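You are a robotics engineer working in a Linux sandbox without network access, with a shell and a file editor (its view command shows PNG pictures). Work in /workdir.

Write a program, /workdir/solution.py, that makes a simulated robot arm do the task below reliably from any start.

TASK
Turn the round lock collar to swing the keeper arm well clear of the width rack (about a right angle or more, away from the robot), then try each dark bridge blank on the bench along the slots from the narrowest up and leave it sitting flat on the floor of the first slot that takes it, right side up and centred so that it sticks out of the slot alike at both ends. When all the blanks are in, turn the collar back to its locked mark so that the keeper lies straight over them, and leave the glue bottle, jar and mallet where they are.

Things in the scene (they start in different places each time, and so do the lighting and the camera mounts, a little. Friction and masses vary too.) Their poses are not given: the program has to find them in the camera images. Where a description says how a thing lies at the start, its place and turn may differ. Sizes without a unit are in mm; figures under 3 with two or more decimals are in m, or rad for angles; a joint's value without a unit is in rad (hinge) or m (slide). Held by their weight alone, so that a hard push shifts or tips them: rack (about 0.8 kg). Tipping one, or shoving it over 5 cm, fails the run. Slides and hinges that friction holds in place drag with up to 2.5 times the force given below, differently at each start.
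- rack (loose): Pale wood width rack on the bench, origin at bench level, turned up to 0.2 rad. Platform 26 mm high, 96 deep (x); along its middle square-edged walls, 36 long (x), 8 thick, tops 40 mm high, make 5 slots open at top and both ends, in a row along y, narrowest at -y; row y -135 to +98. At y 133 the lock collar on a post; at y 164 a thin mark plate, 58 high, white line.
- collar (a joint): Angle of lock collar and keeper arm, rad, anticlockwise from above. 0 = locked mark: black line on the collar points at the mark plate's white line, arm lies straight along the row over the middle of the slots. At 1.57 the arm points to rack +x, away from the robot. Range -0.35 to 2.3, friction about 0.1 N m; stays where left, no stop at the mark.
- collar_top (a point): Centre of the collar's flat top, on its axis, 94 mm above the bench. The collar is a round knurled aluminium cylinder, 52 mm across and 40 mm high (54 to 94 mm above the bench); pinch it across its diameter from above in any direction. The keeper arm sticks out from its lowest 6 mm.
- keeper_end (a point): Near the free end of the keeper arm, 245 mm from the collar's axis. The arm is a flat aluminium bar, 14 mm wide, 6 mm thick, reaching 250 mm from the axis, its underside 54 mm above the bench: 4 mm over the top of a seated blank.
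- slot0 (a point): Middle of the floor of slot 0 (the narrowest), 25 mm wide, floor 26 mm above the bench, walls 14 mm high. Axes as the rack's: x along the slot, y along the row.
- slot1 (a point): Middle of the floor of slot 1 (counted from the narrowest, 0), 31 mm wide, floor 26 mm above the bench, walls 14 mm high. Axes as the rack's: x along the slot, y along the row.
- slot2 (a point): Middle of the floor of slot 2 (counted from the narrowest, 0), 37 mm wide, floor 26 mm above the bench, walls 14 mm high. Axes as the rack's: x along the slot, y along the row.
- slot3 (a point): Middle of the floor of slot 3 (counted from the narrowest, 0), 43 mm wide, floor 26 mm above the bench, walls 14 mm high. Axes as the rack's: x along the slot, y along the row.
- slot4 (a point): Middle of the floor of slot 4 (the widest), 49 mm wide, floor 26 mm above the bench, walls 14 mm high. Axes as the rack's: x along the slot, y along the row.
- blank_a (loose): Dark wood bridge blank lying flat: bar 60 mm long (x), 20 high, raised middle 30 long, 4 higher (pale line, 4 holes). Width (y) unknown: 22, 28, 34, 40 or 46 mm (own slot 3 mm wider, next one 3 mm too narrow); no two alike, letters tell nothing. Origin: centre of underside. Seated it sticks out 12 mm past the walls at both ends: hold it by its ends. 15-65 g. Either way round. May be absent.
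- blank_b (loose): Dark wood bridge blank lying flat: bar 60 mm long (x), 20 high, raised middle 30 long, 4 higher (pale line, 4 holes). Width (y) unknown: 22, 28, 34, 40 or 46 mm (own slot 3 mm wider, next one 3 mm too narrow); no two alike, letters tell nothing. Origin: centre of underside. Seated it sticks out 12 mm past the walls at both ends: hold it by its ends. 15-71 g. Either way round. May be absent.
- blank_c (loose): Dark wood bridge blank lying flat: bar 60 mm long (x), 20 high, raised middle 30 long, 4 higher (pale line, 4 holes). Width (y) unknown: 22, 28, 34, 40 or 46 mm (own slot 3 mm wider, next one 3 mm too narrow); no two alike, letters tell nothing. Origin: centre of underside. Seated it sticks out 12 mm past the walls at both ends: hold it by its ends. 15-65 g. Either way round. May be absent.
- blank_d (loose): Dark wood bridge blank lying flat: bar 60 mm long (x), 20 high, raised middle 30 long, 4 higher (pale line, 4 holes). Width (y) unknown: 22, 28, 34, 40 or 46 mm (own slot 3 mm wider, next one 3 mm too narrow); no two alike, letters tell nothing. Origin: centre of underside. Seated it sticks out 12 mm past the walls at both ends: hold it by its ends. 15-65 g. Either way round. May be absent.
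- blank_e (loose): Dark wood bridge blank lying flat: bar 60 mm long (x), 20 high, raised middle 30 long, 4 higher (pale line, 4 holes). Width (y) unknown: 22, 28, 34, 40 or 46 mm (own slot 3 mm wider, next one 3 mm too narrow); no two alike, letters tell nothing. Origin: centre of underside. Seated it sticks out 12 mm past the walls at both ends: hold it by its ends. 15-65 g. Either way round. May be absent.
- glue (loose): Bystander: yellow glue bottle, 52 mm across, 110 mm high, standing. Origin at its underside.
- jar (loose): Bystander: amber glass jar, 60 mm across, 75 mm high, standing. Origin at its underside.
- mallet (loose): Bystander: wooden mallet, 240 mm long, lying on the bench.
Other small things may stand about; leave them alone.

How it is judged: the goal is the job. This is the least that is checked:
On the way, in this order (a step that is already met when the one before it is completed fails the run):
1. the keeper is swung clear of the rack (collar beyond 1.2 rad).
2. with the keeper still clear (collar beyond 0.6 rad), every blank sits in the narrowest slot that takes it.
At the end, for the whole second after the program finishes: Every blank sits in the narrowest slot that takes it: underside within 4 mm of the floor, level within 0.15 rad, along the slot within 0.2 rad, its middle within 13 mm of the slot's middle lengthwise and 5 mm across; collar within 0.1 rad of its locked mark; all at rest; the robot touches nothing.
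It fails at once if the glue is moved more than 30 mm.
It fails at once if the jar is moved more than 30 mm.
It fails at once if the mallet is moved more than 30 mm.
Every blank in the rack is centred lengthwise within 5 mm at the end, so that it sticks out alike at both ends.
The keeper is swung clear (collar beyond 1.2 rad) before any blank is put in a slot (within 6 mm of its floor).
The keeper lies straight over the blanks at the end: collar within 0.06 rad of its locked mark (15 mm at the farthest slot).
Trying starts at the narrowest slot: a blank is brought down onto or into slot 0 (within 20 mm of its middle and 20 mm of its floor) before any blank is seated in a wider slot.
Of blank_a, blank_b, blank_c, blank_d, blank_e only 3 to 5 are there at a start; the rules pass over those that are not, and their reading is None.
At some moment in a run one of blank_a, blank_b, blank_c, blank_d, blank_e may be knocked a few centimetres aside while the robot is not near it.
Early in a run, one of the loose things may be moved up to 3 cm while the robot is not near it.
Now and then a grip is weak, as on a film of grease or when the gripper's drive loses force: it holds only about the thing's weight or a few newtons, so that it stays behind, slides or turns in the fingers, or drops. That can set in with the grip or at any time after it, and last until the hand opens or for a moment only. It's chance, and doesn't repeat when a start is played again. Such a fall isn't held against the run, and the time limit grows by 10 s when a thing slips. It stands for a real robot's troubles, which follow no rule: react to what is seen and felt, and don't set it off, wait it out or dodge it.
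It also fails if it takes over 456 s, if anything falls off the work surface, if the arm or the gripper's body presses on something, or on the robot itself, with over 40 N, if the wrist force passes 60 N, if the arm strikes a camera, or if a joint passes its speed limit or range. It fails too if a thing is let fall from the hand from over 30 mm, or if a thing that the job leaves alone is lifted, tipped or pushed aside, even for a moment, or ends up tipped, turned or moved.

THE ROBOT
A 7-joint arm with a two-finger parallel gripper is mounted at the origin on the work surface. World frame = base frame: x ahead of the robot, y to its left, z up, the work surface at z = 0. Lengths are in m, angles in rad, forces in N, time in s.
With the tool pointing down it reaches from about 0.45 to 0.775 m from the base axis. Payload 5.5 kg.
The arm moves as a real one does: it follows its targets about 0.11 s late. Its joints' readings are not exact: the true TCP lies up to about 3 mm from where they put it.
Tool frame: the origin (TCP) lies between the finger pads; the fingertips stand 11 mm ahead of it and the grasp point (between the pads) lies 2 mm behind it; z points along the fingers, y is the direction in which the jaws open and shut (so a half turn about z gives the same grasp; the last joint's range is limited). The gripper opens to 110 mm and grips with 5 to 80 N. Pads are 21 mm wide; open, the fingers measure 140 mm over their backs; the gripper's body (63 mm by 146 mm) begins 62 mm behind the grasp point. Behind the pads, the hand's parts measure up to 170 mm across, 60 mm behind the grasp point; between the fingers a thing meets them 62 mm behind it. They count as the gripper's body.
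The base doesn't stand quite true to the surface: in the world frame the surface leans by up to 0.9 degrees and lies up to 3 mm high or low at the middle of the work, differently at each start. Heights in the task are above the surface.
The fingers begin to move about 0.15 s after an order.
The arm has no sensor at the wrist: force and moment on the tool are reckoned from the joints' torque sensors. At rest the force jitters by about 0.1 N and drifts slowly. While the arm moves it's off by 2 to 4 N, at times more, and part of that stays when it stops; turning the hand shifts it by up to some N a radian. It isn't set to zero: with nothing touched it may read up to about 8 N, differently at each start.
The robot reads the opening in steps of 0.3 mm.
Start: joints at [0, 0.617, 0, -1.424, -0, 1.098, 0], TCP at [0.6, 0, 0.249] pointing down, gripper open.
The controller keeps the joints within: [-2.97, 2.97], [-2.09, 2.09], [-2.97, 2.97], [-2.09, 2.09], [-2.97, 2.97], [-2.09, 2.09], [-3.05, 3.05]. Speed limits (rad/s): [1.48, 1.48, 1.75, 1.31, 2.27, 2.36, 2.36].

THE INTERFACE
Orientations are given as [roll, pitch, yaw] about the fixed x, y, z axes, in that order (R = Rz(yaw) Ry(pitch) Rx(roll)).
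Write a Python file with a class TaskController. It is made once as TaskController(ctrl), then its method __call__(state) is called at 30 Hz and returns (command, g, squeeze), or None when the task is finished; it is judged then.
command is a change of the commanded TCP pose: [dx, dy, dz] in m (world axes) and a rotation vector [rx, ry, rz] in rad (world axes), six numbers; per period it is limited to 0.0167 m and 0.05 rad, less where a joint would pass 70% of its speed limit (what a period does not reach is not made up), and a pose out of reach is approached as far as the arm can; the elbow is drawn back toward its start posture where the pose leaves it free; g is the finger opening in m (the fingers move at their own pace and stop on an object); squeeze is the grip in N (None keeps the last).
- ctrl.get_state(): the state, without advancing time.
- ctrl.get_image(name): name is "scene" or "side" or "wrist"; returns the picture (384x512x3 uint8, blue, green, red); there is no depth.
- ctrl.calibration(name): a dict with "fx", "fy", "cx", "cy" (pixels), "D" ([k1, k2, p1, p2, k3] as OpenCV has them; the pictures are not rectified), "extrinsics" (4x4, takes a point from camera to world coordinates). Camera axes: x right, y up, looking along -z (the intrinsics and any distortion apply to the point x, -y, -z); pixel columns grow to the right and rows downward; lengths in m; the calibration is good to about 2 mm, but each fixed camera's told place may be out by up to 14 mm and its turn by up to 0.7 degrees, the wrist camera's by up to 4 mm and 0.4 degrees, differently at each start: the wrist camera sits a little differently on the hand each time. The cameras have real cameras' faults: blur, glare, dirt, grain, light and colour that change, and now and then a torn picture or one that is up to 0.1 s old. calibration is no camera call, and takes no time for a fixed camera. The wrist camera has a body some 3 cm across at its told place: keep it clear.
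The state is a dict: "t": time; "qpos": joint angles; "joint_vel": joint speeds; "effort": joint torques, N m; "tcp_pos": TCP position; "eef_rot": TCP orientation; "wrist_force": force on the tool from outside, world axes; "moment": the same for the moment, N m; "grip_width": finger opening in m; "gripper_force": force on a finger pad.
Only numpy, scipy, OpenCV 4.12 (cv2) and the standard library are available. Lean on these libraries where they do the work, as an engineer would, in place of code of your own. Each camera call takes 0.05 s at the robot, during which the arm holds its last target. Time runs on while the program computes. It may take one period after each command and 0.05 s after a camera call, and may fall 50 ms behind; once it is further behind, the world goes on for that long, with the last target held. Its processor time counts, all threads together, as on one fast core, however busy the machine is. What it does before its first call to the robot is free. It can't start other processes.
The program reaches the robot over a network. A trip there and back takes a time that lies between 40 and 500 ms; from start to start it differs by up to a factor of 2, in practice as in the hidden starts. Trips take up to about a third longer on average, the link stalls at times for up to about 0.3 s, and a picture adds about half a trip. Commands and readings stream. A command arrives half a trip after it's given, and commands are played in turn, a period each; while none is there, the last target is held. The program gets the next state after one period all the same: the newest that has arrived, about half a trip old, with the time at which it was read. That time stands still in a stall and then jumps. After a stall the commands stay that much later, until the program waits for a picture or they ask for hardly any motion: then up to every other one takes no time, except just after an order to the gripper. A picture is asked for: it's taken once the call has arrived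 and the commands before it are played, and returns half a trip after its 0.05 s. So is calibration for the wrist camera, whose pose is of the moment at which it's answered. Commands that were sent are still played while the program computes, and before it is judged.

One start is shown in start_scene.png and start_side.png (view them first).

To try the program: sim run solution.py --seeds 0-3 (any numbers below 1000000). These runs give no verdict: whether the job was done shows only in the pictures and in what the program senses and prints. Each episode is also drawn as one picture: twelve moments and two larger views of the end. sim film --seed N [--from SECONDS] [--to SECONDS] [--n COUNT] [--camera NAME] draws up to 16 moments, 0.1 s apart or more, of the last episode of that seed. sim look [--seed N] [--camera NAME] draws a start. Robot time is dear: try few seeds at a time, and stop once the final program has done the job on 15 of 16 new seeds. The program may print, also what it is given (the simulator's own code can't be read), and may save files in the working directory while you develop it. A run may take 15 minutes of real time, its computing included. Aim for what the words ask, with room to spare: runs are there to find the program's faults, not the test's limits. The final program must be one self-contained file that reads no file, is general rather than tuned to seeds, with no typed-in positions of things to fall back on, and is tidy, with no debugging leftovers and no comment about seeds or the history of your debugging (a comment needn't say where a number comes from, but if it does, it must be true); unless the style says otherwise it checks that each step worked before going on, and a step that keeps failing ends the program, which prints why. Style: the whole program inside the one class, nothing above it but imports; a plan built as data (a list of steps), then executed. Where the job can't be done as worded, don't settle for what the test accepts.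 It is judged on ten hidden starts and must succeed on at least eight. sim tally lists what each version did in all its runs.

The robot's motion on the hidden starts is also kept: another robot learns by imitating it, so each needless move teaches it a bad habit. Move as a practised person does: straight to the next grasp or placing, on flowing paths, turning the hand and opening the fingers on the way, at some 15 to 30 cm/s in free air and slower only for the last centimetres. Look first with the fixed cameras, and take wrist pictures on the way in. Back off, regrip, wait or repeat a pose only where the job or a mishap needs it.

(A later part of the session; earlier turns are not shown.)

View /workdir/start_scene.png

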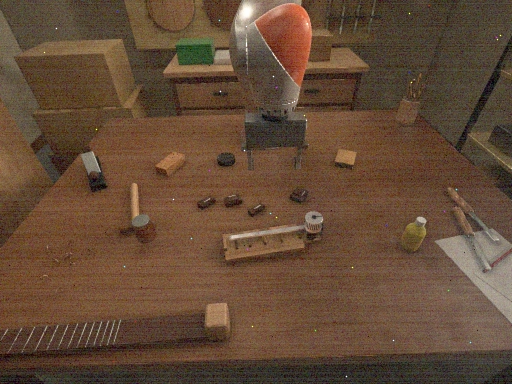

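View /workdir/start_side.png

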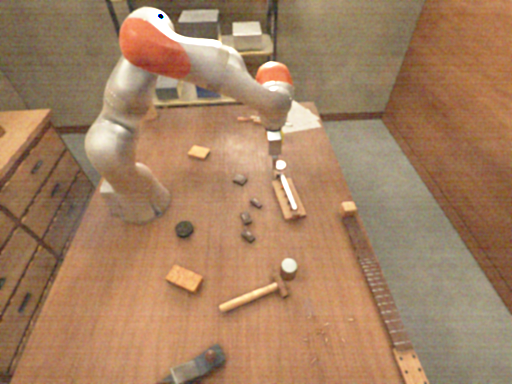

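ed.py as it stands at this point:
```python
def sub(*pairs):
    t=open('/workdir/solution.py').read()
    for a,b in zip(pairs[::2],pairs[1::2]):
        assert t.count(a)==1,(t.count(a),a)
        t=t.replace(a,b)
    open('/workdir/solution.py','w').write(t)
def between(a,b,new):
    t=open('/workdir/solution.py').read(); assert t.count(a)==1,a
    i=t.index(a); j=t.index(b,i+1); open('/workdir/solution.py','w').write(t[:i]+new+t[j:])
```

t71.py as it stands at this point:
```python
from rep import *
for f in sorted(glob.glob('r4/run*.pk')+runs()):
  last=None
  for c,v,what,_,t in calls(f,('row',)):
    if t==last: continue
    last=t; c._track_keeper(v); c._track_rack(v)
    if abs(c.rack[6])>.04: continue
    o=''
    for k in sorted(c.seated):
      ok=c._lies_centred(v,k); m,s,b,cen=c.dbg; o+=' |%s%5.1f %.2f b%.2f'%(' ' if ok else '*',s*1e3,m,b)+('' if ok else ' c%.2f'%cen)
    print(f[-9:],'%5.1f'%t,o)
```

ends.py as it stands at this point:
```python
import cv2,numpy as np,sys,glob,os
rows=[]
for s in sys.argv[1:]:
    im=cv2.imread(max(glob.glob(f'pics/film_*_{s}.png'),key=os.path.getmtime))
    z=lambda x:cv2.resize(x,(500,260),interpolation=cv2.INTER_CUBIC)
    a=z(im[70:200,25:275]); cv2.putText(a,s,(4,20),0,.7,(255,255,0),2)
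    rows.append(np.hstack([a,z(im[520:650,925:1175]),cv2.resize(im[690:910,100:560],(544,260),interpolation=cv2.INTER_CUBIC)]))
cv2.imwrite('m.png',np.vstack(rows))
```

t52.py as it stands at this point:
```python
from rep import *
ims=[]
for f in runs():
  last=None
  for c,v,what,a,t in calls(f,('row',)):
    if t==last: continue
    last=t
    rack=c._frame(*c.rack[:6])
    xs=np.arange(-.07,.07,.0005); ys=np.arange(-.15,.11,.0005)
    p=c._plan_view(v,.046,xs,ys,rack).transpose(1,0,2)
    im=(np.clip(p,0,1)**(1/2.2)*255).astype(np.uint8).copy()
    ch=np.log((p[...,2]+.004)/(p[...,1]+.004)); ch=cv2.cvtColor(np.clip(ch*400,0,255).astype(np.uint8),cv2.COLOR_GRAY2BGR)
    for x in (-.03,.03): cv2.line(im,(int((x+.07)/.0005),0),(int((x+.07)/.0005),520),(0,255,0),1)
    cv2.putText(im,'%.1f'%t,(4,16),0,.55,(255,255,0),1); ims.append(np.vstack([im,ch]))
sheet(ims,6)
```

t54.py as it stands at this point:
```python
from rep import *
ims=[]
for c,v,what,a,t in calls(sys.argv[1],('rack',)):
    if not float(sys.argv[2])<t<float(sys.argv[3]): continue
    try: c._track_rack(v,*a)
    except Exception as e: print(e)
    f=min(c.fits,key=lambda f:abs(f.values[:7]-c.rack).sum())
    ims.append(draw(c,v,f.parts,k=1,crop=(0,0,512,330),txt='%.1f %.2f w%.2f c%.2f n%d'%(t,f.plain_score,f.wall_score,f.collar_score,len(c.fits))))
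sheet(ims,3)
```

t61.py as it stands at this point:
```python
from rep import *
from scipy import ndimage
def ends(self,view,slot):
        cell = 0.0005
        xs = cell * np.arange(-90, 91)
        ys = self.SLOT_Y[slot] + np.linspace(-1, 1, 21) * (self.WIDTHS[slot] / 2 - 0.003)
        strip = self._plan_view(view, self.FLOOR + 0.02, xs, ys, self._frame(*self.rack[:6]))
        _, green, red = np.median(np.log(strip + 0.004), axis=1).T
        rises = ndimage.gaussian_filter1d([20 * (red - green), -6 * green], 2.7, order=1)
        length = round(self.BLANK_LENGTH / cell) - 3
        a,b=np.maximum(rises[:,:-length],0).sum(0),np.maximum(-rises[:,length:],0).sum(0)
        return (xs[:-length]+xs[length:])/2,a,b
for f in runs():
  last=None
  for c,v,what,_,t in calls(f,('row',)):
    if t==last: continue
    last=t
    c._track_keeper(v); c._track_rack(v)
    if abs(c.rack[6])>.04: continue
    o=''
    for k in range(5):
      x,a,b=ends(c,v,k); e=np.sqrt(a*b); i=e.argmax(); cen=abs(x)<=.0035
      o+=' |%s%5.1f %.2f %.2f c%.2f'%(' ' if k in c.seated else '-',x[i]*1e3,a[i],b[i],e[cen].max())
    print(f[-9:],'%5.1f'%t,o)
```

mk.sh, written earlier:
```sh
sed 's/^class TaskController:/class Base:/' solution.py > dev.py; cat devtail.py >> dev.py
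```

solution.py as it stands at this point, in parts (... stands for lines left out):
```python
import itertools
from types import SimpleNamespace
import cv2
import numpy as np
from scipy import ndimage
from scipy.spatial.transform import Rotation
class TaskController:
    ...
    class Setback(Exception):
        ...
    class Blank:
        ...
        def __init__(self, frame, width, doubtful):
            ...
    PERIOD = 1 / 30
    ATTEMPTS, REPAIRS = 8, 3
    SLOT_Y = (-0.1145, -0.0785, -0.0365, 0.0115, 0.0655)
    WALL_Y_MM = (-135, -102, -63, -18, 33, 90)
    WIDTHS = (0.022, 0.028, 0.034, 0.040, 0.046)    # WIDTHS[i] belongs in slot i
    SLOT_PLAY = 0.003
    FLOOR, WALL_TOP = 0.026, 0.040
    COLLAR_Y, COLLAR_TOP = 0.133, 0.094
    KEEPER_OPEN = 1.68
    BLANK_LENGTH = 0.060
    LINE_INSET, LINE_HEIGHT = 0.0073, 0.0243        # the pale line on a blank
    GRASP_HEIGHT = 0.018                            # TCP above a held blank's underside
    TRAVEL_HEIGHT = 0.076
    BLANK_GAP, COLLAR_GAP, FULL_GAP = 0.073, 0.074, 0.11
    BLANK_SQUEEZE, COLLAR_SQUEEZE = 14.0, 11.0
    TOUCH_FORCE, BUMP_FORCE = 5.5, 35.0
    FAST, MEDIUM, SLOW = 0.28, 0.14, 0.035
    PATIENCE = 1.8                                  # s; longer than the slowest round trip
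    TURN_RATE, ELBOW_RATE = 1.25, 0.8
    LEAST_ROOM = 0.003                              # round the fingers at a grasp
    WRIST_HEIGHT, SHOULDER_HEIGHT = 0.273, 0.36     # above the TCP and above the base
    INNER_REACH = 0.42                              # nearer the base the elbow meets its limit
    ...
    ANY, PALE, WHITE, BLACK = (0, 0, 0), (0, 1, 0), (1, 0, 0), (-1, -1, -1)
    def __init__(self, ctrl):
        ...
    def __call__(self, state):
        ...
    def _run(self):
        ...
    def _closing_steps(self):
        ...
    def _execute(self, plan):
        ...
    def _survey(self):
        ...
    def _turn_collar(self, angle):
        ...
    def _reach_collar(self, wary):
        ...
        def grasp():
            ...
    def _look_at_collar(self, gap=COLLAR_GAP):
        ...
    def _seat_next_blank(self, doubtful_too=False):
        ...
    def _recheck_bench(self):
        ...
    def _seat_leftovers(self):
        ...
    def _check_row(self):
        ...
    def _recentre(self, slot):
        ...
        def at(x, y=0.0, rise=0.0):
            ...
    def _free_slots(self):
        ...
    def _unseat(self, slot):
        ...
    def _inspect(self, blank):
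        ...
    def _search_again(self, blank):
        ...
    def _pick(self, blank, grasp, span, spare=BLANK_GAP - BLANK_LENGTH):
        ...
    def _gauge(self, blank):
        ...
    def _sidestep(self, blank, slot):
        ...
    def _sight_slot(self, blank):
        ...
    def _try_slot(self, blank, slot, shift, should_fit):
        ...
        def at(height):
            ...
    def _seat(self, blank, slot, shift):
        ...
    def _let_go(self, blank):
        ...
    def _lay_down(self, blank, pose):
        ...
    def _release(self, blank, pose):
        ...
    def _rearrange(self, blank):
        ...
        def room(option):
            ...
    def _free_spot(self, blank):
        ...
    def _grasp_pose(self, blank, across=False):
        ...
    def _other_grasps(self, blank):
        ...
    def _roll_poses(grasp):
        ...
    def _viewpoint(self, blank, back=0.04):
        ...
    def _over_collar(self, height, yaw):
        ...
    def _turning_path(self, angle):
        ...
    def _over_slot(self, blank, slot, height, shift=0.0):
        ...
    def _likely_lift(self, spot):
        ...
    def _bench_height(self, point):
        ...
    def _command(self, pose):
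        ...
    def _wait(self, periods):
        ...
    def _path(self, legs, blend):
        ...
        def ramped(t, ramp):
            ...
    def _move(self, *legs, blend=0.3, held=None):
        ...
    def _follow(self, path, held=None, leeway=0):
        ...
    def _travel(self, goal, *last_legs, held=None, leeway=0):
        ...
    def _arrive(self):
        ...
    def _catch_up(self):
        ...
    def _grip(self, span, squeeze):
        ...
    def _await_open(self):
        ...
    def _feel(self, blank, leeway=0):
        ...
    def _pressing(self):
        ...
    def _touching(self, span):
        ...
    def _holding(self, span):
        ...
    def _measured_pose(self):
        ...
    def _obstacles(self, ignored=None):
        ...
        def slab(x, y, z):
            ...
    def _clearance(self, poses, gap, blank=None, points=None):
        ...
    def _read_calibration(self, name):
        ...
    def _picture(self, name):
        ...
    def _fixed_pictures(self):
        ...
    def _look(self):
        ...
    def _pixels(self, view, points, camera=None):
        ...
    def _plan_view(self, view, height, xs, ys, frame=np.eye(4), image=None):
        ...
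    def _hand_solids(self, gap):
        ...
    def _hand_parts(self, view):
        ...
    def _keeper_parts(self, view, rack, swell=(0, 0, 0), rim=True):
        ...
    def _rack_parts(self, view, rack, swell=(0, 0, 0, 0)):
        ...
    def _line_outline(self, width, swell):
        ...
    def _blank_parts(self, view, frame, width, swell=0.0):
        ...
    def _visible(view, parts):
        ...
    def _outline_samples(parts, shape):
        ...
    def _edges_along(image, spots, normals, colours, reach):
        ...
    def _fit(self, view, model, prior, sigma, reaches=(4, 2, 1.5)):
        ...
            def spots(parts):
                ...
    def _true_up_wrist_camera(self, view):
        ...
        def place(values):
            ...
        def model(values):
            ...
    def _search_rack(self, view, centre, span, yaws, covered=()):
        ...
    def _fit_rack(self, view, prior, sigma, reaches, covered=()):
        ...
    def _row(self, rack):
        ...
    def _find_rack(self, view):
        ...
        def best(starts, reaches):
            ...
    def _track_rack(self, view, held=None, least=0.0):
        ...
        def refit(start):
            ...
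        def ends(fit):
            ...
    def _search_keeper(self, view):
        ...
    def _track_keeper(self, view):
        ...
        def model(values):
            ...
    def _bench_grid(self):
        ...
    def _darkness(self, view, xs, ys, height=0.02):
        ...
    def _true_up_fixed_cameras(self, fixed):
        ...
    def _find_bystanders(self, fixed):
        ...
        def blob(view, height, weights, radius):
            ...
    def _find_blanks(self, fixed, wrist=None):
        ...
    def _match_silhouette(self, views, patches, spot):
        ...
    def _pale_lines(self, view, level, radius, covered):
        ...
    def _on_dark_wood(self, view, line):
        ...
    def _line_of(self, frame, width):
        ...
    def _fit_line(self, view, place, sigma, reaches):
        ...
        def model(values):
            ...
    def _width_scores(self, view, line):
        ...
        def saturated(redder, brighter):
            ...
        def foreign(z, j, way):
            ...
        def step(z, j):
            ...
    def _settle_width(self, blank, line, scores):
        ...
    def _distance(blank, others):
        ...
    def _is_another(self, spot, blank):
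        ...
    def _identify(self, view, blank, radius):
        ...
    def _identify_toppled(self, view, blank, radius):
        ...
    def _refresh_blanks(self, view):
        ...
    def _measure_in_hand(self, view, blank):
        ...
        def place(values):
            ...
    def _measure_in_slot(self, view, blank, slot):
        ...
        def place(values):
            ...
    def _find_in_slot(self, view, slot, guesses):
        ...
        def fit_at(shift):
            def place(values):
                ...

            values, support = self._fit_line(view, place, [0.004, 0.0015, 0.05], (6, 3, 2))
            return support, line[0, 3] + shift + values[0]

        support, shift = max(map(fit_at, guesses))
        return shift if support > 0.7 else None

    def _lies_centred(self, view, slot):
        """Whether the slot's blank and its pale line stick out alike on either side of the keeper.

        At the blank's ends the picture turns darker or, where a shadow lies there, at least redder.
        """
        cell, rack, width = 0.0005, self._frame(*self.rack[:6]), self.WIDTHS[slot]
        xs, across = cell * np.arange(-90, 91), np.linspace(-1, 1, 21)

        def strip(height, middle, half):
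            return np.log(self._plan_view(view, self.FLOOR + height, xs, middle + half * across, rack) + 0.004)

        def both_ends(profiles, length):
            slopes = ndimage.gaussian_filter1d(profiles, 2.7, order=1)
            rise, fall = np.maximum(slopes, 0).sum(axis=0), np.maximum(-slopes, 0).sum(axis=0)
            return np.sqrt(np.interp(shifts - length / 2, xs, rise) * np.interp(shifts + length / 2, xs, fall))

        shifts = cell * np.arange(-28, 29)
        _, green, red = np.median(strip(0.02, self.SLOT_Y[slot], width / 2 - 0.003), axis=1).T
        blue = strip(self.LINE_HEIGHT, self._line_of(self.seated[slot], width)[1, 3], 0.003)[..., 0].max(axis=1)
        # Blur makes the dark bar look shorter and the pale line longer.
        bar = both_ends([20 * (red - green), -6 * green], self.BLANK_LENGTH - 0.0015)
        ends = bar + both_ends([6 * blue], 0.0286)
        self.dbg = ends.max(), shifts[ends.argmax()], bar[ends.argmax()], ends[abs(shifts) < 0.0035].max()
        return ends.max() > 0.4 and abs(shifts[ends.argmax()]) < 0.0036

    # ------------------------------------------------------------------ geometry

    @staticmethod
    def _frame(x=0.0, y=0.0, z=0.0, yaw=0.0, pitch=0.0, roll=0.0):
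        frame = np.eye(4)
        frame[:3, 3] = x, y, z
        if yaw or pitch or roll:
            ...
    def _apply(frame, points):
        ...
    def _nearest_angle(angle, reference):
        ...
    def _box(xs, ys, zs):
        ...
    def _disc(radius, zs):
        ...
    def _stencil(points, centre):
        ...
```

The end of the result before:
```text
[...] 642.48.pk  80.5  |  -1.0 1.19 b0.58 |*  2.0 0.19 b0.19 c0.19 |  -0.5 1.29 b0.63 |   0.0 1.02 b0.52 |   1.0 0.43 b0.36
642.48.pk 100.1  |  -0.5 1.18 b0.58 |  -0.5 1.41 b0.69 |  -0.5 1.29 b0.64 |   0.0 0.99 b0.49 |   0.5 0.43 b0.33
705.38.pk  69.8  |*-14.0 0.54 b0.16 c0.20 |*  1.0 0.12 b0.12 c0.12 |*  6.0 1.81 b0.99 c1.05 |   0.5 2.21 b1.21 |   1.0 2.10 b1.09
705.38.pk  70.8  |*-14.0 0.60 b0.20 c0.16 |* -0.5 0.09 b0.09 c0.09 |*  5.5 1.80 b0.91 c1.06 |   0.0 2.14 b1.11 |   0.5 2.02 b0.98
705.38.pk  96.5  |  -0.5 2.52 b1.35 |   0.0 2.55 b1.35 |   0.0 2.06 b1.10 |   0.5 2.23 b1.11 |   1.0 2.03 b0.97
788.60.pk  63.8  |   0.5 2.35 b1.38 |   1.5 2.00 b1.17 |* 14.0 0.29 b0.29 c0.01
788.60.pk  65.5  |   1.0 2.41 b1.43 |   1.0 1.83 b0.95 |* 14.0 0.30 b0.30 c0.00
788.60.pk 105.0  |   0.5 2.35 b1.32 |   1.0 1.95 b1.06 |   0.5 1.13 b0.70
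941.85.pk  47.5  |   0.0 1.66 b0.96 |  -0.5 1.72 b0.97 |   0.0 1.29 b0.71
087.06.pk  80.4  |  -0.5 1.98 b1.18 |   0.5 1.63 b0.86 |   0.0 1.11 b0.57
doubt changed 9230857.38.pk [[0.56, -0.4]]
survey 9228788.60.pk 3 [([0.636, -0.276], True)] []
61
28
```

```bash
cd /workdir && cat > e.py <<'E'
from ed import *
between('    def _lies_centred(','    # ------------------------------------------------------------------ geometry','''    def _lies_centred(self, view, slot):
        """Whether the slot's blank and its pale line stick out alike on either side of the keeper.

        At the blank's ends the picture turns darker or, where a shadow lies there, at least redder.
        """
        cell, rack, width = 0.0005, self._frame(*self.rack[:6]), self.WIDTHS[slot]
        xs, shifts, across = cell * np.arange(-90, 91), cell * np.arange(-28, 29), np.linspace(-1, 1, 21)
        top = (view, self.FLOOR + 0.02, xs, self.SLOT_Y[slot] + (width / 2 - 0.003) * across, rack)
        line_y = self._line_of(self.seated[slot], width)[1, 3]
        line = (view, self.FLOOR + self.LINE_HEIGHT, xs, line_y + 0.003 * across, rack)
        seen = self._plan_view(*line, self._visible(view, self._keeper_parts(view, self.rack))).min(axis=1)

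        def both_ends(profiles, length):
            slopes = ndimage.gaussian_filter1d(profiles, 2.7, order=1) * ndimage.minimum_filter1d(seen, 5)
            rise = np.interp(shifts - length / 2, xs, np.maximum(slopes, 0).sum(axis=0))
            fall = np.interp(shifts + length / 2, xs, np.maximum(-slopes, 0).sum(axis=0))
            return np.sqrt(rise * fall)

        _, green, red = np.log(np.median(self._plan_view(*top), axis=1) + 0.004).T
        blue = np.log(self._plan_view(*line)[..., 0].max(axis=1) + 0.004)
        # Blur makes the dark bar look shorter and the pale line longer.
        ends = both_ends([20 * (red - green), -6 * green], 0.0585) + both_ends([6 * blue], 0.0286)
        self.dbg = ends.max(), shifts[ends.argmax()], 0, ends[abs(shifts) < 0.0032].max()
        return ends.max() > 0.38 and abs(shifts[ends.argmax()]) < 0.0032

''')
E
python3 e.py; python3 t71.py | sed 's/ b0.00//g'; python3 - <<'E'
import sys; sys.path.insert(0,'/workdir')
from ed import *
sub('''        self.dbg = ends.max(), shifts[ends.argmax()], 0, ends[abs(shifts) < 0.0032].max()
''','')
E
python3 -m pyflakes solution.py; awk 'length>110{print FILENAME": "FNR}' solution.py; grep -n "dbg\|seed" solution.py; sim run solution.py --seeds 1006 | grep -v drawn; python3 ends.py 1006
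```

View /workdir/m.png

```text
857.38.pk  71.8  |*  2.5 0.21 c0.21 |   0.0 1.43 |   1.0 1.03 |   1.5 0.96
857.38.pk  72.9  |*  4.5 0.16 c0.14 |   0.5 1.03 |   1.0 0.95 |   1.5 0.76
857.38.pk  96.2  |  -0.5 1.19 |   0.0 1.03 |   1.0 0.95 |   1.5 0.77
857.38.pk  97.4  |  -1.0 1.43 |   0.0 0.94 |   1.0 0.85 |   1.5 0.68
857.38.pk 114.5  |  -0.5 1.38 |   0.0 0.89 |   1.0 0.83 |   1.5 0.66
857.38.pk 115.8  |  -1.0 1.27 |   0.0 1.43 |   1.0 1.07 |   1.5 0.90
169.55.pk  64.3  |   0.5 2.07 |*  6.0 2.02 c0.53 |   0.0 1.72 |   0.5 1.77 |   0.5 1.34
218.64.pk  51.6  |*  7.5 1.26 c0.38 |  -0.5 2.75 |*-14.0 0.51 c0.08 |   0.5 2.68
231.90.pk  63.3  |  -0.5 2.09 |*  4.5 1.59 c0.68 |*-14.0 0.38 c0.15 |*  0.0 0.11 c0.11 |   0.5 1.77
234.70.pk  70.0  |*-14.0 0.19 c0.04 |* -6.5 0.06 c0.00 |*  7.0 1.05 c0.36 |   0.5 2.18 |   1.0 2.08
405.53.pk 130.8  |   0.0 1.73 |  -0.5 1.56 |  -0.5 1.94 |   0.0 1.44 |  -0.5 0.90
515.29.pk  63.2  |  -0.5 2.12 |*  8.0 1.59 c0.72 |*-14.0 0.41 c0.14 |*  1.5 0.10 c0.10 |   0.5 1.78
515.29.pk  64.2  |  -0.5 2.10 |*  8.0 1.51 c0.65 |*-14.0 0.28 c0.14 |*  1.0 0.12 c0.12 |   0.5 1.73
737.03.pk  63.0  |   0.5 1.81 |*  9.0 1.33 c0.25 |   0.0 1.65 |   0.0 1.77 |   0.0 1.19
737.03.pk  64.6  |  -0.5 2.06 |*  6.0 1.41 c0.25 |  -0.5 2.04 |   0.0 1.82 |  -0.5 1.25
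737.03.pk  89.0  |   0.5 2.12 |  -0.5 2.00 |   0.0 1.96 |   0.5 1.77 |   1.0 1.25
803.43.pk  64.0  |  -0.5 1.93 |*  6.0 2.46 c0.60 |*-14.0 0.37 c0.22 |*  0.5 0.11 c0.11 |   0.5 1.77
803.43.pk  65.1  |  -0.5 1.99 |*  5.5 2.10 c0.52 |*-14.0 0.28 c0.15 |*  1.0 0.14 c0.14 |   0.5 1.69
803.43.pk  96.7  |  -2.5 1.40 |  -2.0 2.24 |  -1.0 2.10 |  -0.5 2.23 |   0.5 1.67
819.58.pk  73.9  |*-14.0 0.16 c0.10 |*  2.5 0.12 c0.12 |*  7.0 1.04 c0.38 |   0.5 2.21 |   1.0 2.13
819.58.pk  74.9  |*-14.0 0.22 c0.02 |*  0.5 0.09 c0.09 |*  6.0 0.95 c0.38 |   0.0 2.15 |   0.5 2.05
819.58.pk 120.1  |  -0.5 2.41 |   0.0 2.49 |  -1.0 1.99 |   0.5 2.22 |   1.0 2.03
378.08.pk  63.9  |  -0.5 2.33 |*  9.5 0.31 c0.00 |  -0.5 1.82 |   0.0 2.06
378.08.pk  65.2  |  -1.0 2.14 |* 10.5 0.39 c0.03 |  -0.5 1.91 |   0.5 2.06
378.08.pk  87.4  |  -1.0 2.06 |  -1.0 2.03 |  -0.5 1.88 |   0.0 1.93
378.08.pk  88.6  |  -1.0 1.99 |  -1.0 1.96 |  -0.5 1.95 |   0.0 1.96
413.51.pk  79.3  |  -1.0 1.12 |*  5.0 0.16 c0.12 |  -0.5 1.36 |   0.0 1.12 |   0.5 0.50
413.51.pk  80.4  |  -1.5 1.12 |*  8.0 0.08 c0.02 |  -1.0 1.24 |   0.0 0.98 |   0.5 0.43
628.28.pk  63.2  |  -1.0 2.39 |* 11.0 0.37 c0.05 |  -0.5 1.94 |   0.0 2.05
628.28.pk  64.4  |  -1.0 2.22 |*  8.0 0.11 c0.00 |  -0.5 1.99 |   0.0 2.05
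628.28.pk  84.5  |  -1.0 2.03 |  -0.5 1.80 |  -0.5 1.76 |   0.0 1.98
642.48.pk  79.3  |  -1.5 1.00 |* -7.5 0.13 c0.09 |  -1.0 1.29 |   0.0 1.13 |   0.5 0.50
642.48.pk  80.5  |  -2.0 0.94 |*  2.0 0.19 c0.19 |  -1.0 1.25 |   0.0 1.02 |   1.0 0.43
642.48.pk 100.1  |  -1.5 0.98 |  -1.0 1.34 |  -0.5 1.28 |   0.0 0.99 |   0.5 0.43
705.38.pk  69.8  |*-14.0 0.16 c0.08 |*  1.0 0.12 c0.12 |*  7.0 1.07 c0.36 |   0.5 2.21 |   1.0 2.10
705.38.pk  70.8  |*-14.0 0.20 c0.16 |* -0.5 0.09 c0.09 |*  6.0 0.94 c0.34 |   0.0 2.14 |   0.5 2.02
705.38.pk  96.5  |  -0.5 2.46 |  -0.5 2.51 |   0.0 2.06 |   0.5 2.23 |   1.0 2.03
788.60.pk  63.8  |   0.5 2.35 |   1.5 2.00 |* 14.0 0.29 c0.01
788.60.pk  65.5  |   1.0 2.41 |   1.0 1.83 |* 14.0 0.30 c0.00
788.60.pk 105.0  |   0.5 2.35 |   1.0 1.95 |   0.5 1.13
941.85.pk  47.5  |   0.0 1.66 |  -0.5 1.72 |   0.0 1.29
087.06.pk  80.4  |  -0.5 1.98 |   0.5 1.63 |   0.0 1.11
seed 1006: ran (94.26 s, 2.54 s of it while the program computed)
  peaks (forces smoothed over 0.04 s; joint_speed as a share of its limit): {'wrist_N': 20.24, 'joint_speed': 0.56}
  printed:
    20.1 s, seat blank 1: the blank has shifted in the fingers
    70.3 s, withdraw and check the row: blanks off centre in slots [0]
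    done: slots [0, 1, 2, 3, 4] filled, collar at -0.004 rad
1 run
```

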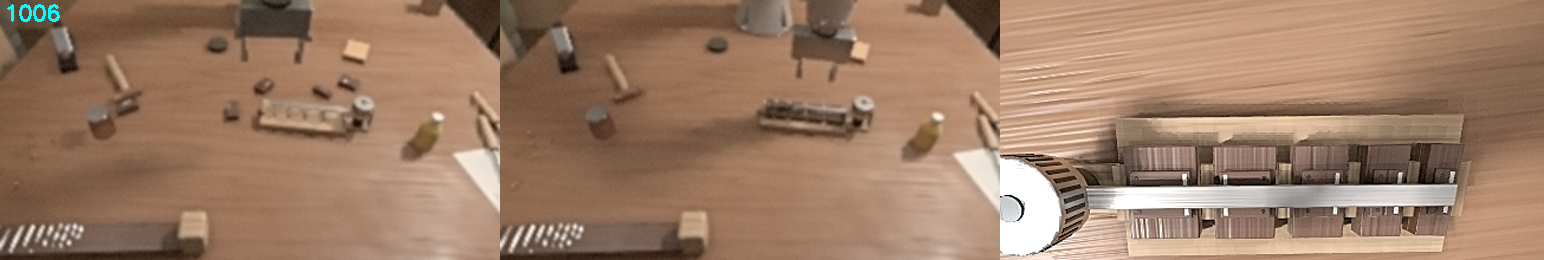

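```bash
cd /workdir && cat > e.py <<'E'
from ed import *
between('        def both_ends(profiles, length):','    # ------------------------------------------------------------------ geometry','''        def both_ends(length, left, right):
            return np.sqrt(np.interp(shifts - length / 2, xs, left) * np.interp(shifts + length / 2, xs, right))

        def edges(*profiles):
            slopes = ndimage.gaussian_filter1d(profiles, 2.7, order=1)
            return np.maximum(slopes, 0).sum(axis=0), np.maximum(-slopes, 0).sum(axis=0)

        _, green, red = np.log(np.median(self._plan_view(*top), axis=1) + 0.004).T
        blue = np.log(self._plan_view(*line)[..., 0].max(axis=1) + 0.004)
        # Blur makes the dark bar look shorter and the pale line longer.
        bar, stripe = both_ends(0.0585, *edges(20 * (red - green), -6 * green)), both_ends(0.0286, *edges(6 * blue))
        best = (bar + stripe).argmax()
        strength = bar[best] + stripe[best] * both_ends(0.0286, seen, seen)[best]
        self.dbg = strength, shifts[best], 0, 0
        return strength > 0.38 and abs(shifts[best]) < 0.0032

''')
sub('''        seen = self._plan_view(*line, self._visible(view, self._keeper_parts(view, self.rack))).min(axis=1)
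''','''        seen = self._plan_view(*line, self._visible(view, self._keeper_parts(view, self.rack)))
        seen = ndimage.minimum_filter1d(seen.min(axis=1), 5)
''',
'''            return np.sqrt(np.interp(shifts - length / 2, xs, left) * np.interp(shifts + length / 2, xs, right))
''','''            half = length / 2
            return np.sqrt(np.interp(shifts - half, xs, left) * np.interp(shifts + half, xs, right))
''',
'''        bar, stripe = both_ends(0.0585, *edges(20 * (red - green), -6 * green)), both_ends(0.0286, *edges(6 * blue))
''','''        bar = both_ends(0.0585, *edges(20 * (red - green), -6 * green))
        stripe = both_ends(0.0286, *edges(6 * blue))
''')
E
python3 e.py; python3 t71.py > o.txt; python3 - <<'E'
import re,sys
r=re.findall(r'\|([ *])\s*(-?[\d.]+) ([\d.]+)',open('/workdir/o.txt').read())
ok=[(float(s),float(m)) for f,s,m in r if f==' ']; no=sorted((abs(float(s)),float(m)) for f,s,m in r if f=='*')
print(len(ok),max(abs(s) for s,_ in ok),min(m for _,m in ok)); print(len(no),no)
sys.path.insert(0,'/workdir'); from ed import *
sub('''        self.dbg = strength, shifts[best], 0, 0
''','')
E
python3 -m pyflakes solution.py; awk 'length>110{print FILENAME": "FNR}' solution.py; grep -n "dbg\|seed" solution.py; md5sum solution.py; sim run solution.py --seeds 1100-1103 | grep -v drawn; python3 ends.py 1100 1101 1102 1103
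```

View /workdir/m.png

```text
139 1.5 0.43
47 [(0.0, 0.11), (0.5, 0.09), (0.5, 0.09), (1.0, 0.12), (1.0, 0.12), (1.0, 0.14), (1.5, 0.1), (2.0, 0.19), (2.5, 0.12), (4.0, 0.18), (4.5, 0.16), (5.0, 0.03), (5.0, 0.16), (5.5, 0.91), (5.5, 0.93), (6.0, 0.96), (6.0, 0.97), (6.0, 0.99), (6.0, 2.02), (6.5, 0.06), (6.5, 0.16), (6.5, 0.21), (6.5, 1.11), (7.0, 1.43), (7.0, 1.44), (7.0, 1.5), (7.0, 1.5), (7.0, 1.51), (7.5, 0.08), (7.5, 0.13), (8.0, 1.04), (8.5, 0.21), (8.5, 0.24), (8.5, 1.29), (9.5, 0.31), (10.5, 0.11), (10.5, 0.39), (11.0, 0.37), (14.0, 0.16), (14.0, 0.16), (14.0, 0.19), (14.0, 0.2), (14.0, 0.22), (14.0, 0.29), (14.0, 0.3), (14.0, 0.41), (14.0, 0.51)]
5ee3c487ab843028d29944564e950461  solution.py
seed 1100: ran (56.58 s, 1.72 s of it while the program computed)
  peaks (forces smoothed over 0.04 s; joint_speed as a share of its limit): {'wrist_N': 23.11, 'joint_speed': 0.57}
  printed:
    13.8 s, seat blank 1: the grip has gone weak
    17.7 s, seat blank 1: the grip has gone weak
    done: slots [0, 2, 3] filled, collar at -0.012 rad
seed 1101: ran (52.4 s, 1.38 s of it while the program computed)
  peaks (forces smoothed over 0.04 s; joint_speed as a share of its limit): {'wrist_N': 26.86, 'joint_speed': 0.56}
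  printed:
    done: slots [0, 2, 3] filled, collar at -0.017 rad
seed 1102: ran (135.06 s, 9.72 s of it while the program computed)
  peaks (forces smoothed over 0.04 s; joint_speed as a share of its limit): {'wrist_N': 25.53, 'joint_speed': 0.57}
  printed:
    33.6 s, seat blank 3: the grip has gone weak
    37.6 s, seat blank 3: the grip has gone weak
    74.7 s, withdraw and check the row: blanks off centre in slots [4]
    92.3 s, withdraw and check the row: blanks off centre in slots [4]
    110.1 s, withdraw and check the row: blanks off centre in slots [4]
    128.0 s, withdraw and check the row: blanks off centre in slots [4]
    129.5 s, withdraw and check the row: blanks off centre in slots [4]
    131.2 s, withdraw and check the row: blanks off centre in slots [4]
    done: slots [0, 1, 2, 3, 4] filled, collar at -0.013 rad
seed 1103: ran (59.84 s, 1.85 s of it while the program computed)
  peaks (forces smoothed over 0.04 s; joint_speed as a share of its limit): {'wrist_N': 20.81, 'joint_speed': 0.57}
  printed:
    done: slots [0, 1, 2, 3, 4] filled, collar at -0.005 rad
4 run
```

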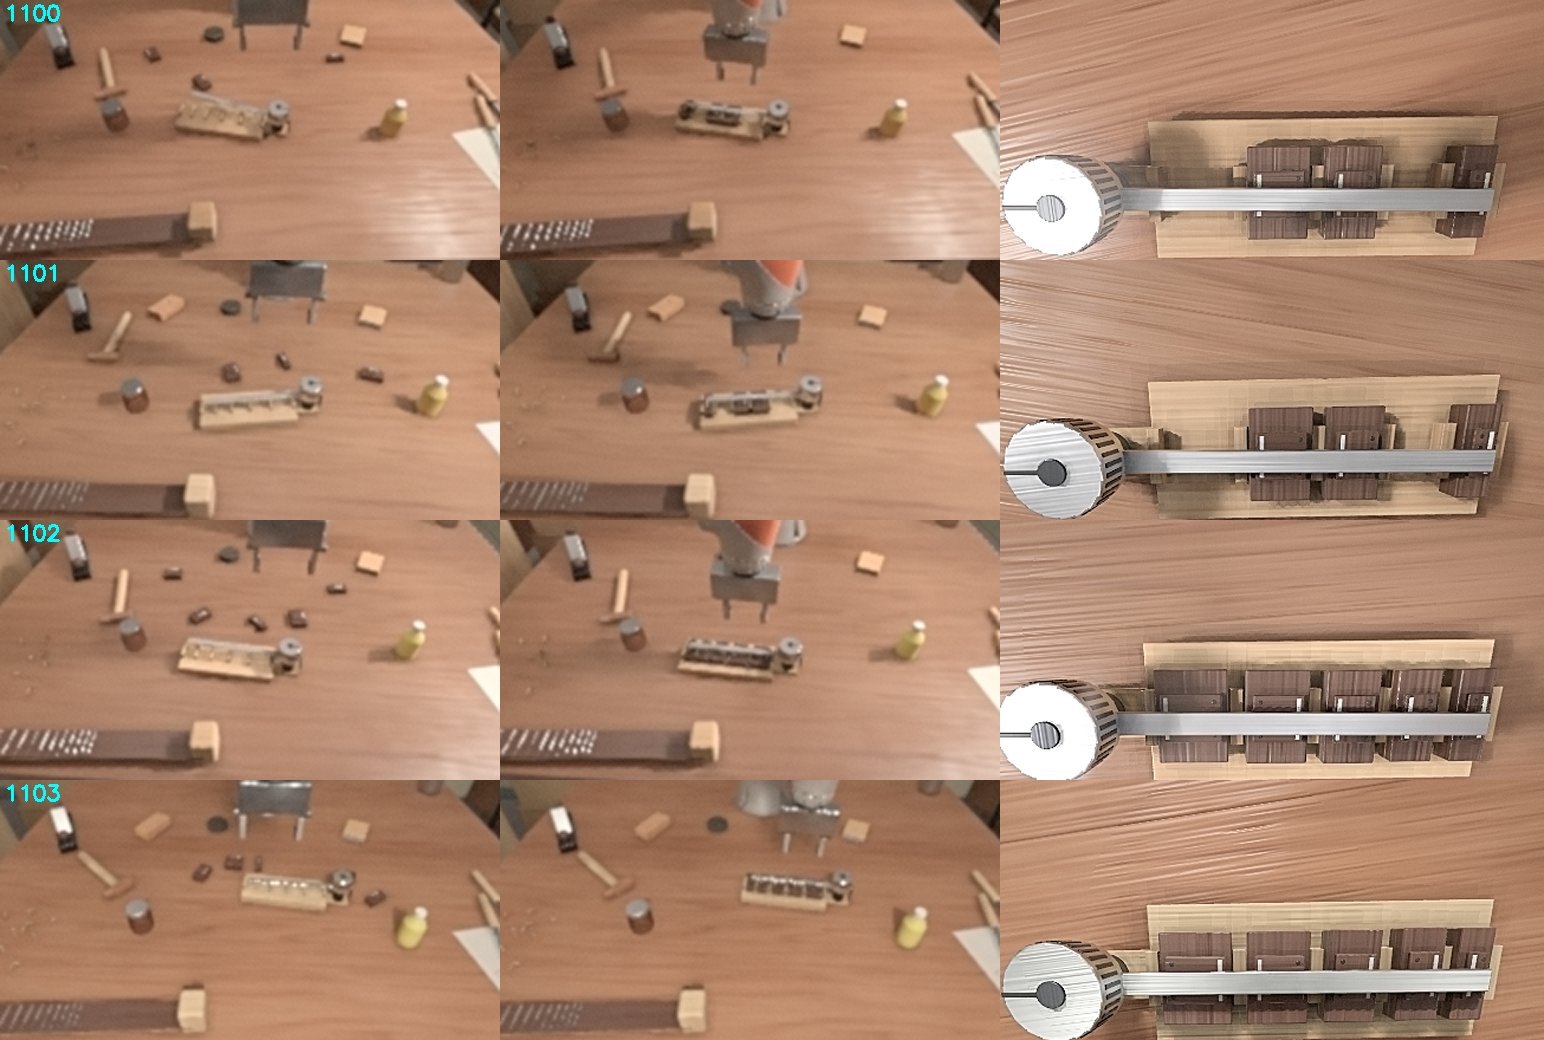

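```bash
cd /workdir && mv data/run_*.pk r4/; sh mk.sh; cat dev.py > off.py; cat >> off.py <<'E'
Dev=TaskController
class TaskController(Dev):
    def _check_row(s):
        for p in [(-.04,.02,.14),(-.04,0,.14),(-.04,.05,.14),(-.07,.04,.14),(-.01,.04,.14)]:
            yield from s._travel(np.r_[s._apply(s._frame(*s.rack[:6]),np.array(p)),s.pose[3],0,0])
            v=yield from s._look(); s._track_keeper(v); s._track_rack(v); [s._lies_centred(v,k) for k in s.seated]
E
sim run off.py --seeds 1102 | grep "seed\|row 4\|rack d" | tail -12; python3 t52.py; cp m.png k.png; python3 t54.py data/run_*.pk 60 200; python3 t61.py
```

View /workdir/k.png

View /workdir/m.png

```text
     61.0   rack d [ 1.3  0.4  0.   7.6 -0.1  0.1 -9.3] abs [ 1.2 -1.9  2.7] 0.71
     63.8   rack d [-0.1  3.2  0.  -3.1 -0.1  0.1  2.7] abs [ 1.2 -2.   2.8] 0.52
     63.8   row 4 False -0.005
     65.5   rack d [-0.2 -1.6  0.  -0.2 -0.   0.   0.4] abs [ 1.2 -2.   2.8] 0.54
     65.5   row 4 False -0.006
     67.4   rack d [-0.1  0.   0.   0.3 -0.1  0.1  0.6] abs [ 1.2 -2.1  2.9] 0.51
     67.4   row 4 False -0.005
     69.0   rack d [-0.1  0.8  0.  -0.8 -0.1  0.1  0.9] abs [ 1.2 -2.2  3. ] 0.52
     69.0   row 4 True -0.005
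     70.9   rack d [ 0.1  0.6  0.   1.4 -0.1  0.1 -0.3] abs [ 1.3 -2.3  3.1] 0.51
     70.9   row 4 False -0.006
seed 1102 drawn, picture: /workdir/pics/film_180_1102.png
527.89.pk  63.8  |  -0.3 0.85 0.50 c0.65 |   0.7 0.73 0.58 c0.65 |   0.7 0.58 0.51 c0.54 |   1.2 0.50 0.48 c0.49 |   1.2 0.30 0.21 c0.25
527.89.pk  65.5  |  -0.3 0.87 0.53 c0.68 |   1.2 0.61 0.53 c0.57 |   0.3 0.65 0.32 c0.45 |   0.7 0.68 0.29 c0.45 |   1.7 0.27 0.18 c0.22
527.89.pk  67.4  |   0.3 0.70 0.55 c0.62 |  -0.3 0.82 0.43 c0.60 |   0.7 0.59 0.39 c0.48 |   1.7 0.49 0.49 c0.49 |   1.7 0.30 0.19 c0.24
527.89.pk  69.0  |  -0.7 0.36 0.81 c0.54 |  -0.3 0.56 0.70 c0.63 |  -0.7 0.48 0.63 c0.55 |   0.3 0.59 0.55 c0.57 |   0.7 0.38 0.33 c0.35
527.89.pk  70.9  |   0.7 0.52 0.25 c0.36 |   1.7 0.43 0.21 c0.30 |   0.3 0.75 0.21 c0.40 |   1.7 0.50 0.23 c0.34 |   1.2 0.38 0.13 c0.22
```

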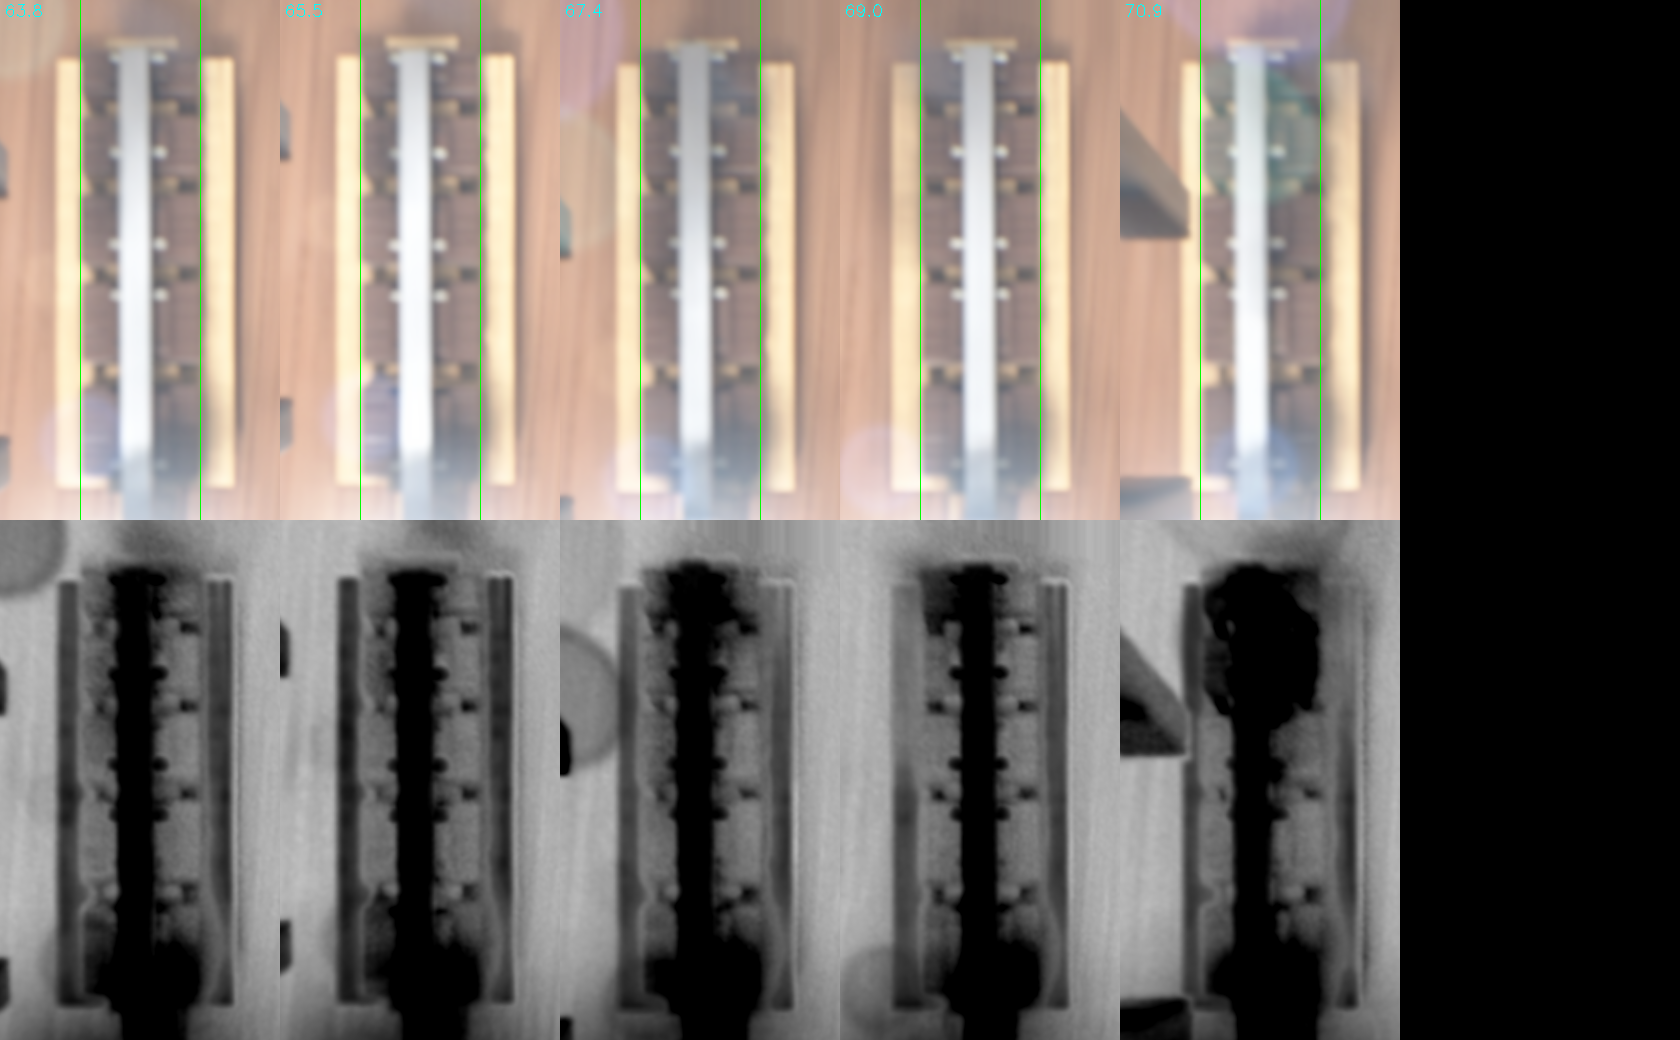

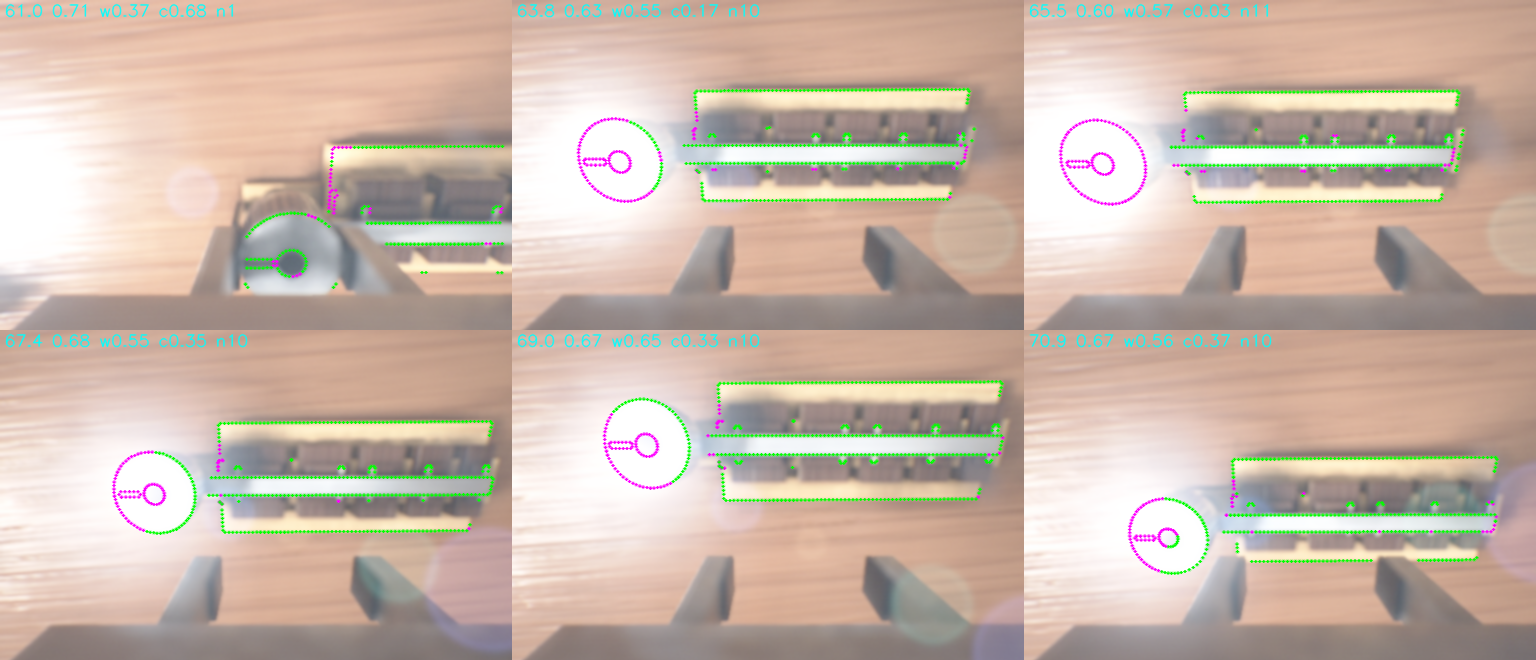

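```bash
cd /workdir && cat > e.py <<'E'
from ed import *
between('    def _lies_centred(','    # ------------------------------------------------------------------ geometry','''    def _lies_centred(self, view, slot):
        """Whether the slot's blank and its pale line stick out alike on either side of the keeper.

        At the blank's ends the picture turns darker or, where a shadow lies there, at least redder.
        """
        cell, rack, width = 0.0005, self._frame(*self.rack[:6]), self.WIDTHS[slot]
        xs, shifts, across = cell * np.arange(-90, 91), cell * np.arange(-28, 29), np.linspace(-1, 1, 21)

        def strip(height, middle, half):
            return self._plan_view(view, self.FLOOR + height, xs, middle + half * across, rack) + 0.004

        def both_ends(length, *profiles):
            slopes = ndimage.gaussian_filter1d(profiles, 2.7, order=1)
            rise = np.interp(shifts - length / 2, xs, np.maximum(slopes, 0).sum(axis=0))
            fall = np.interp(shifts + length / 2, xs, np.maximum(-slopes, 0).sum(axis=0))
            return np.sqrt(rise * fall)

        line_y = self._line_of(self.seated[slot], width)[1, 3]
        blue = np.log(strip(self.LINE_HEIGHT, line_y, 0.003)[..., 0].max(axis=1))
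        _, green, red = np.log(np.median(strip(0.02, self.SLOT_Y[slot], width / 2 - 0.003), axis=1)).T
        # Blur makes the dark bar look shorter and the pale line longer.
        ends = both_ends(0.0585, 20 * (red - green), -6 * green) + both_ends(0.0286, 6 * blue)
        # A blank that has slid too far for that covers the pale platform on one side.
        margin = min(green[abs(xs - side * 0.036) < 0.005].max() - green[abs(xs - side * 0.023) < 0.005].mean()
                     for side in (-1, 1))
        self.dbg = margin, shifts[ends.argmax()], 0, 0
        return margin > 0.3 and abs(shifts[ends.argmax()]) < 0.0032

''')
E
python3 e.py; python3 t71.py > o.txt; python3 - <<'E'
import re,sys
r=re.findall(r'\|([ *])\s*(-?[\d.]+) (-?[\d.]+)',open('/workdir/o.txt').read())
ok=[(float(m),float(s)) for f,s,m in r if f==' ']; no=sorted((abs(float(s)),float(m)) for f,s,m in r if f=='*')
print(len(ok),max(abs(s) for _,s in ok),sorted(ok)[:20]); print(len(no),no)
E
grep 527.89 o.txt
```

```text
160 1.5 [(0.32, 0.0), (0.36, -0.5), (0.51, 1.5), (0.51, 1.5), (0.52, 1.0), (0.54, -0.5), (0.63, 0.0), (0.69, -0.5), (0.69, 0.0), (0.7, 0.0), (0.7, 0.0), (0.72, 0.5), (0.73, 0.5), (0.75, 0.5), (0.75, 0.5), (0.75, 1.5), (0.76, -1.0), (0.77, 0.0), (0.78, 0.5), (0.78, 1.0)]
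51 [(0.0, 0.22), (0.5, 0.02), (0.5, 0.02), (1.0, 0.05), (1.0, 0.23), (1.0, 0.23), (1.5, 0.08), (1.5, 0.11), (1.5, 0.22), (1.5, 0.25), (1.5, 0.29), (2.0, 0.16), (2.5, 0.04), (4.0, 0.21), (4.5, 0.28), (5.0, 0.02), (5.0, 0.23), (5.5, 1.3), (5.5, 1.32), (6.0, 0.66), (6.0, 1.32), (6.0, 1.38), (6.0, 1.38), (6.5, 0.01), (6.5, 0.3), (6.5, 0.32), (6.5, 0.8), (7.0, 1.35), (7.0, 1.37), (7.0, 1.43), (7.0, 1.46), (7.0, 1.47), (7.5, -0.07), (7.5, -0.06), (8.0, 0.44), (8.5, -0.03), (8.5, -0.03), (8.5, 0.48), (9.5, -0.14), (10.5, -0.09), (10.5, 0.06), (11.0, -0.06), (14.0, -0.39), (14.0, -0.36), (14.0, -0.15), (14.0, -0.09), (14.0, -0.09), (14.0, -0.09), (14.0, -0.06), (14.0, 0.16), (14.0, 0.29)]
527.89.pk  63.8  |  -0.5 1.25 b0.00 |   0.0 1.26 b0.00 |   0.0 1.22 b0.00 |   0.5 1.13 b0.00 |   1.0 0.78 b0.00
527.89.pk  65.5  |  -0.5 1.26 b0.00 |   0.0 1.19 b0.00 |  -0.5 1.15 b0.00 |   0.0 1.08 b0.00 |   1.5 0.75 b0.00
527.89.pk  67.4  |  -0.5 1.16 b0.00 |  -0.5 1.30 b0.00 |  -0.5 1.25 b0.00 |   0.5 1.18 b0.00 |   1.0 0.87 b0.00
527.89.pk  69.0  |  -1.0 0.76 b0.00 |  -0.5 1.19 b0.00 |  -1.0 0.96 b0.00 |   0.0 1.14 b0.00 |   0.5 0.90 b0.00
527.89.pk  70.9  |  -0.5 0.87 b0.00 |   0.5 0.75 b0.00 |  -0.5 1.05 b0.00 |   0.5 1.06 b0.00 |   1.5 0.81 b0.00
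```

```bash
cd /workdir && cat > e.py <<'E'
from ed import *
sub('self.dbg = margin, shifts','self.dbg = margin + ends.max(), shifts','return margin > 0.3 and','return margin + ends.max() > 0.8 and',
'''        margin = min(green[abs(xs - side * 0.036) < 0.005].max() - green[abs(xs - side * 0.023) < 0.005].mean()
                     for side in (-1, 1))
''','''        margin = min(green[abs(xs - end * 1.2) < 0.005].max() - green[abs(xs - end * 0.77) < 0.005].mean()
                     for end in (-self.BLANK_LENGTH / 2, self.BLANK_LENGTH / 2))
''')
E
python3 e.py; python3 t71.py > o.txt; python3 - <<'E'
import re,sys
r=re.findall(r'\|([ *])\s*(-?[\d.]+) (-?[\d.]+)',open('/workdir/o.txt').read())
ok=[(float(m),float(s)) for f,s,m in r if f==' ']; no=sorted((abs(float(s)),float(m)) for f,s,m in r if f=='*')
print(len(ok),max(abs(s) for _,s in ok),sorted(ok)[:14]); print(len(no),no[:24])
E
```

```text
162 1.5 [(1.0, 1.5), (1.02, 1.5), (1.04, 1.5), (1.08, 1.0), (1.13, 1.5), (1.15, 0.5), (1.17, 1.0), (1.26, -0.5), (1.27, 0.5), (1.32, 0.5), (1.35, 1.0), (1.37, 0.5), (1.4, 1.5), (1.42, 0.0)]
49 [(0.0, 0.31), (0.5, 0.11), (0.5, 0.11), (1.0, 0.17), (1.0, 0.34), (1.0, 0.35), (1.5, 0.3), (1.5, 0.75), (1.5, 0.75), (2.0, 0.35), (2.5, 0.15), (4.0, 0.64), (4.5, 0.42), (5.0, 0.18), (5.0, 0.35), (5.5, 3.09), (5.5, 3.12), (6.0, 2.73), (6.0, 3.07), (6.0, 3.11), (6.0, 3.15), (6.5, 0.06), (6.5, 0.79), (6.5, 0.83)]
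```

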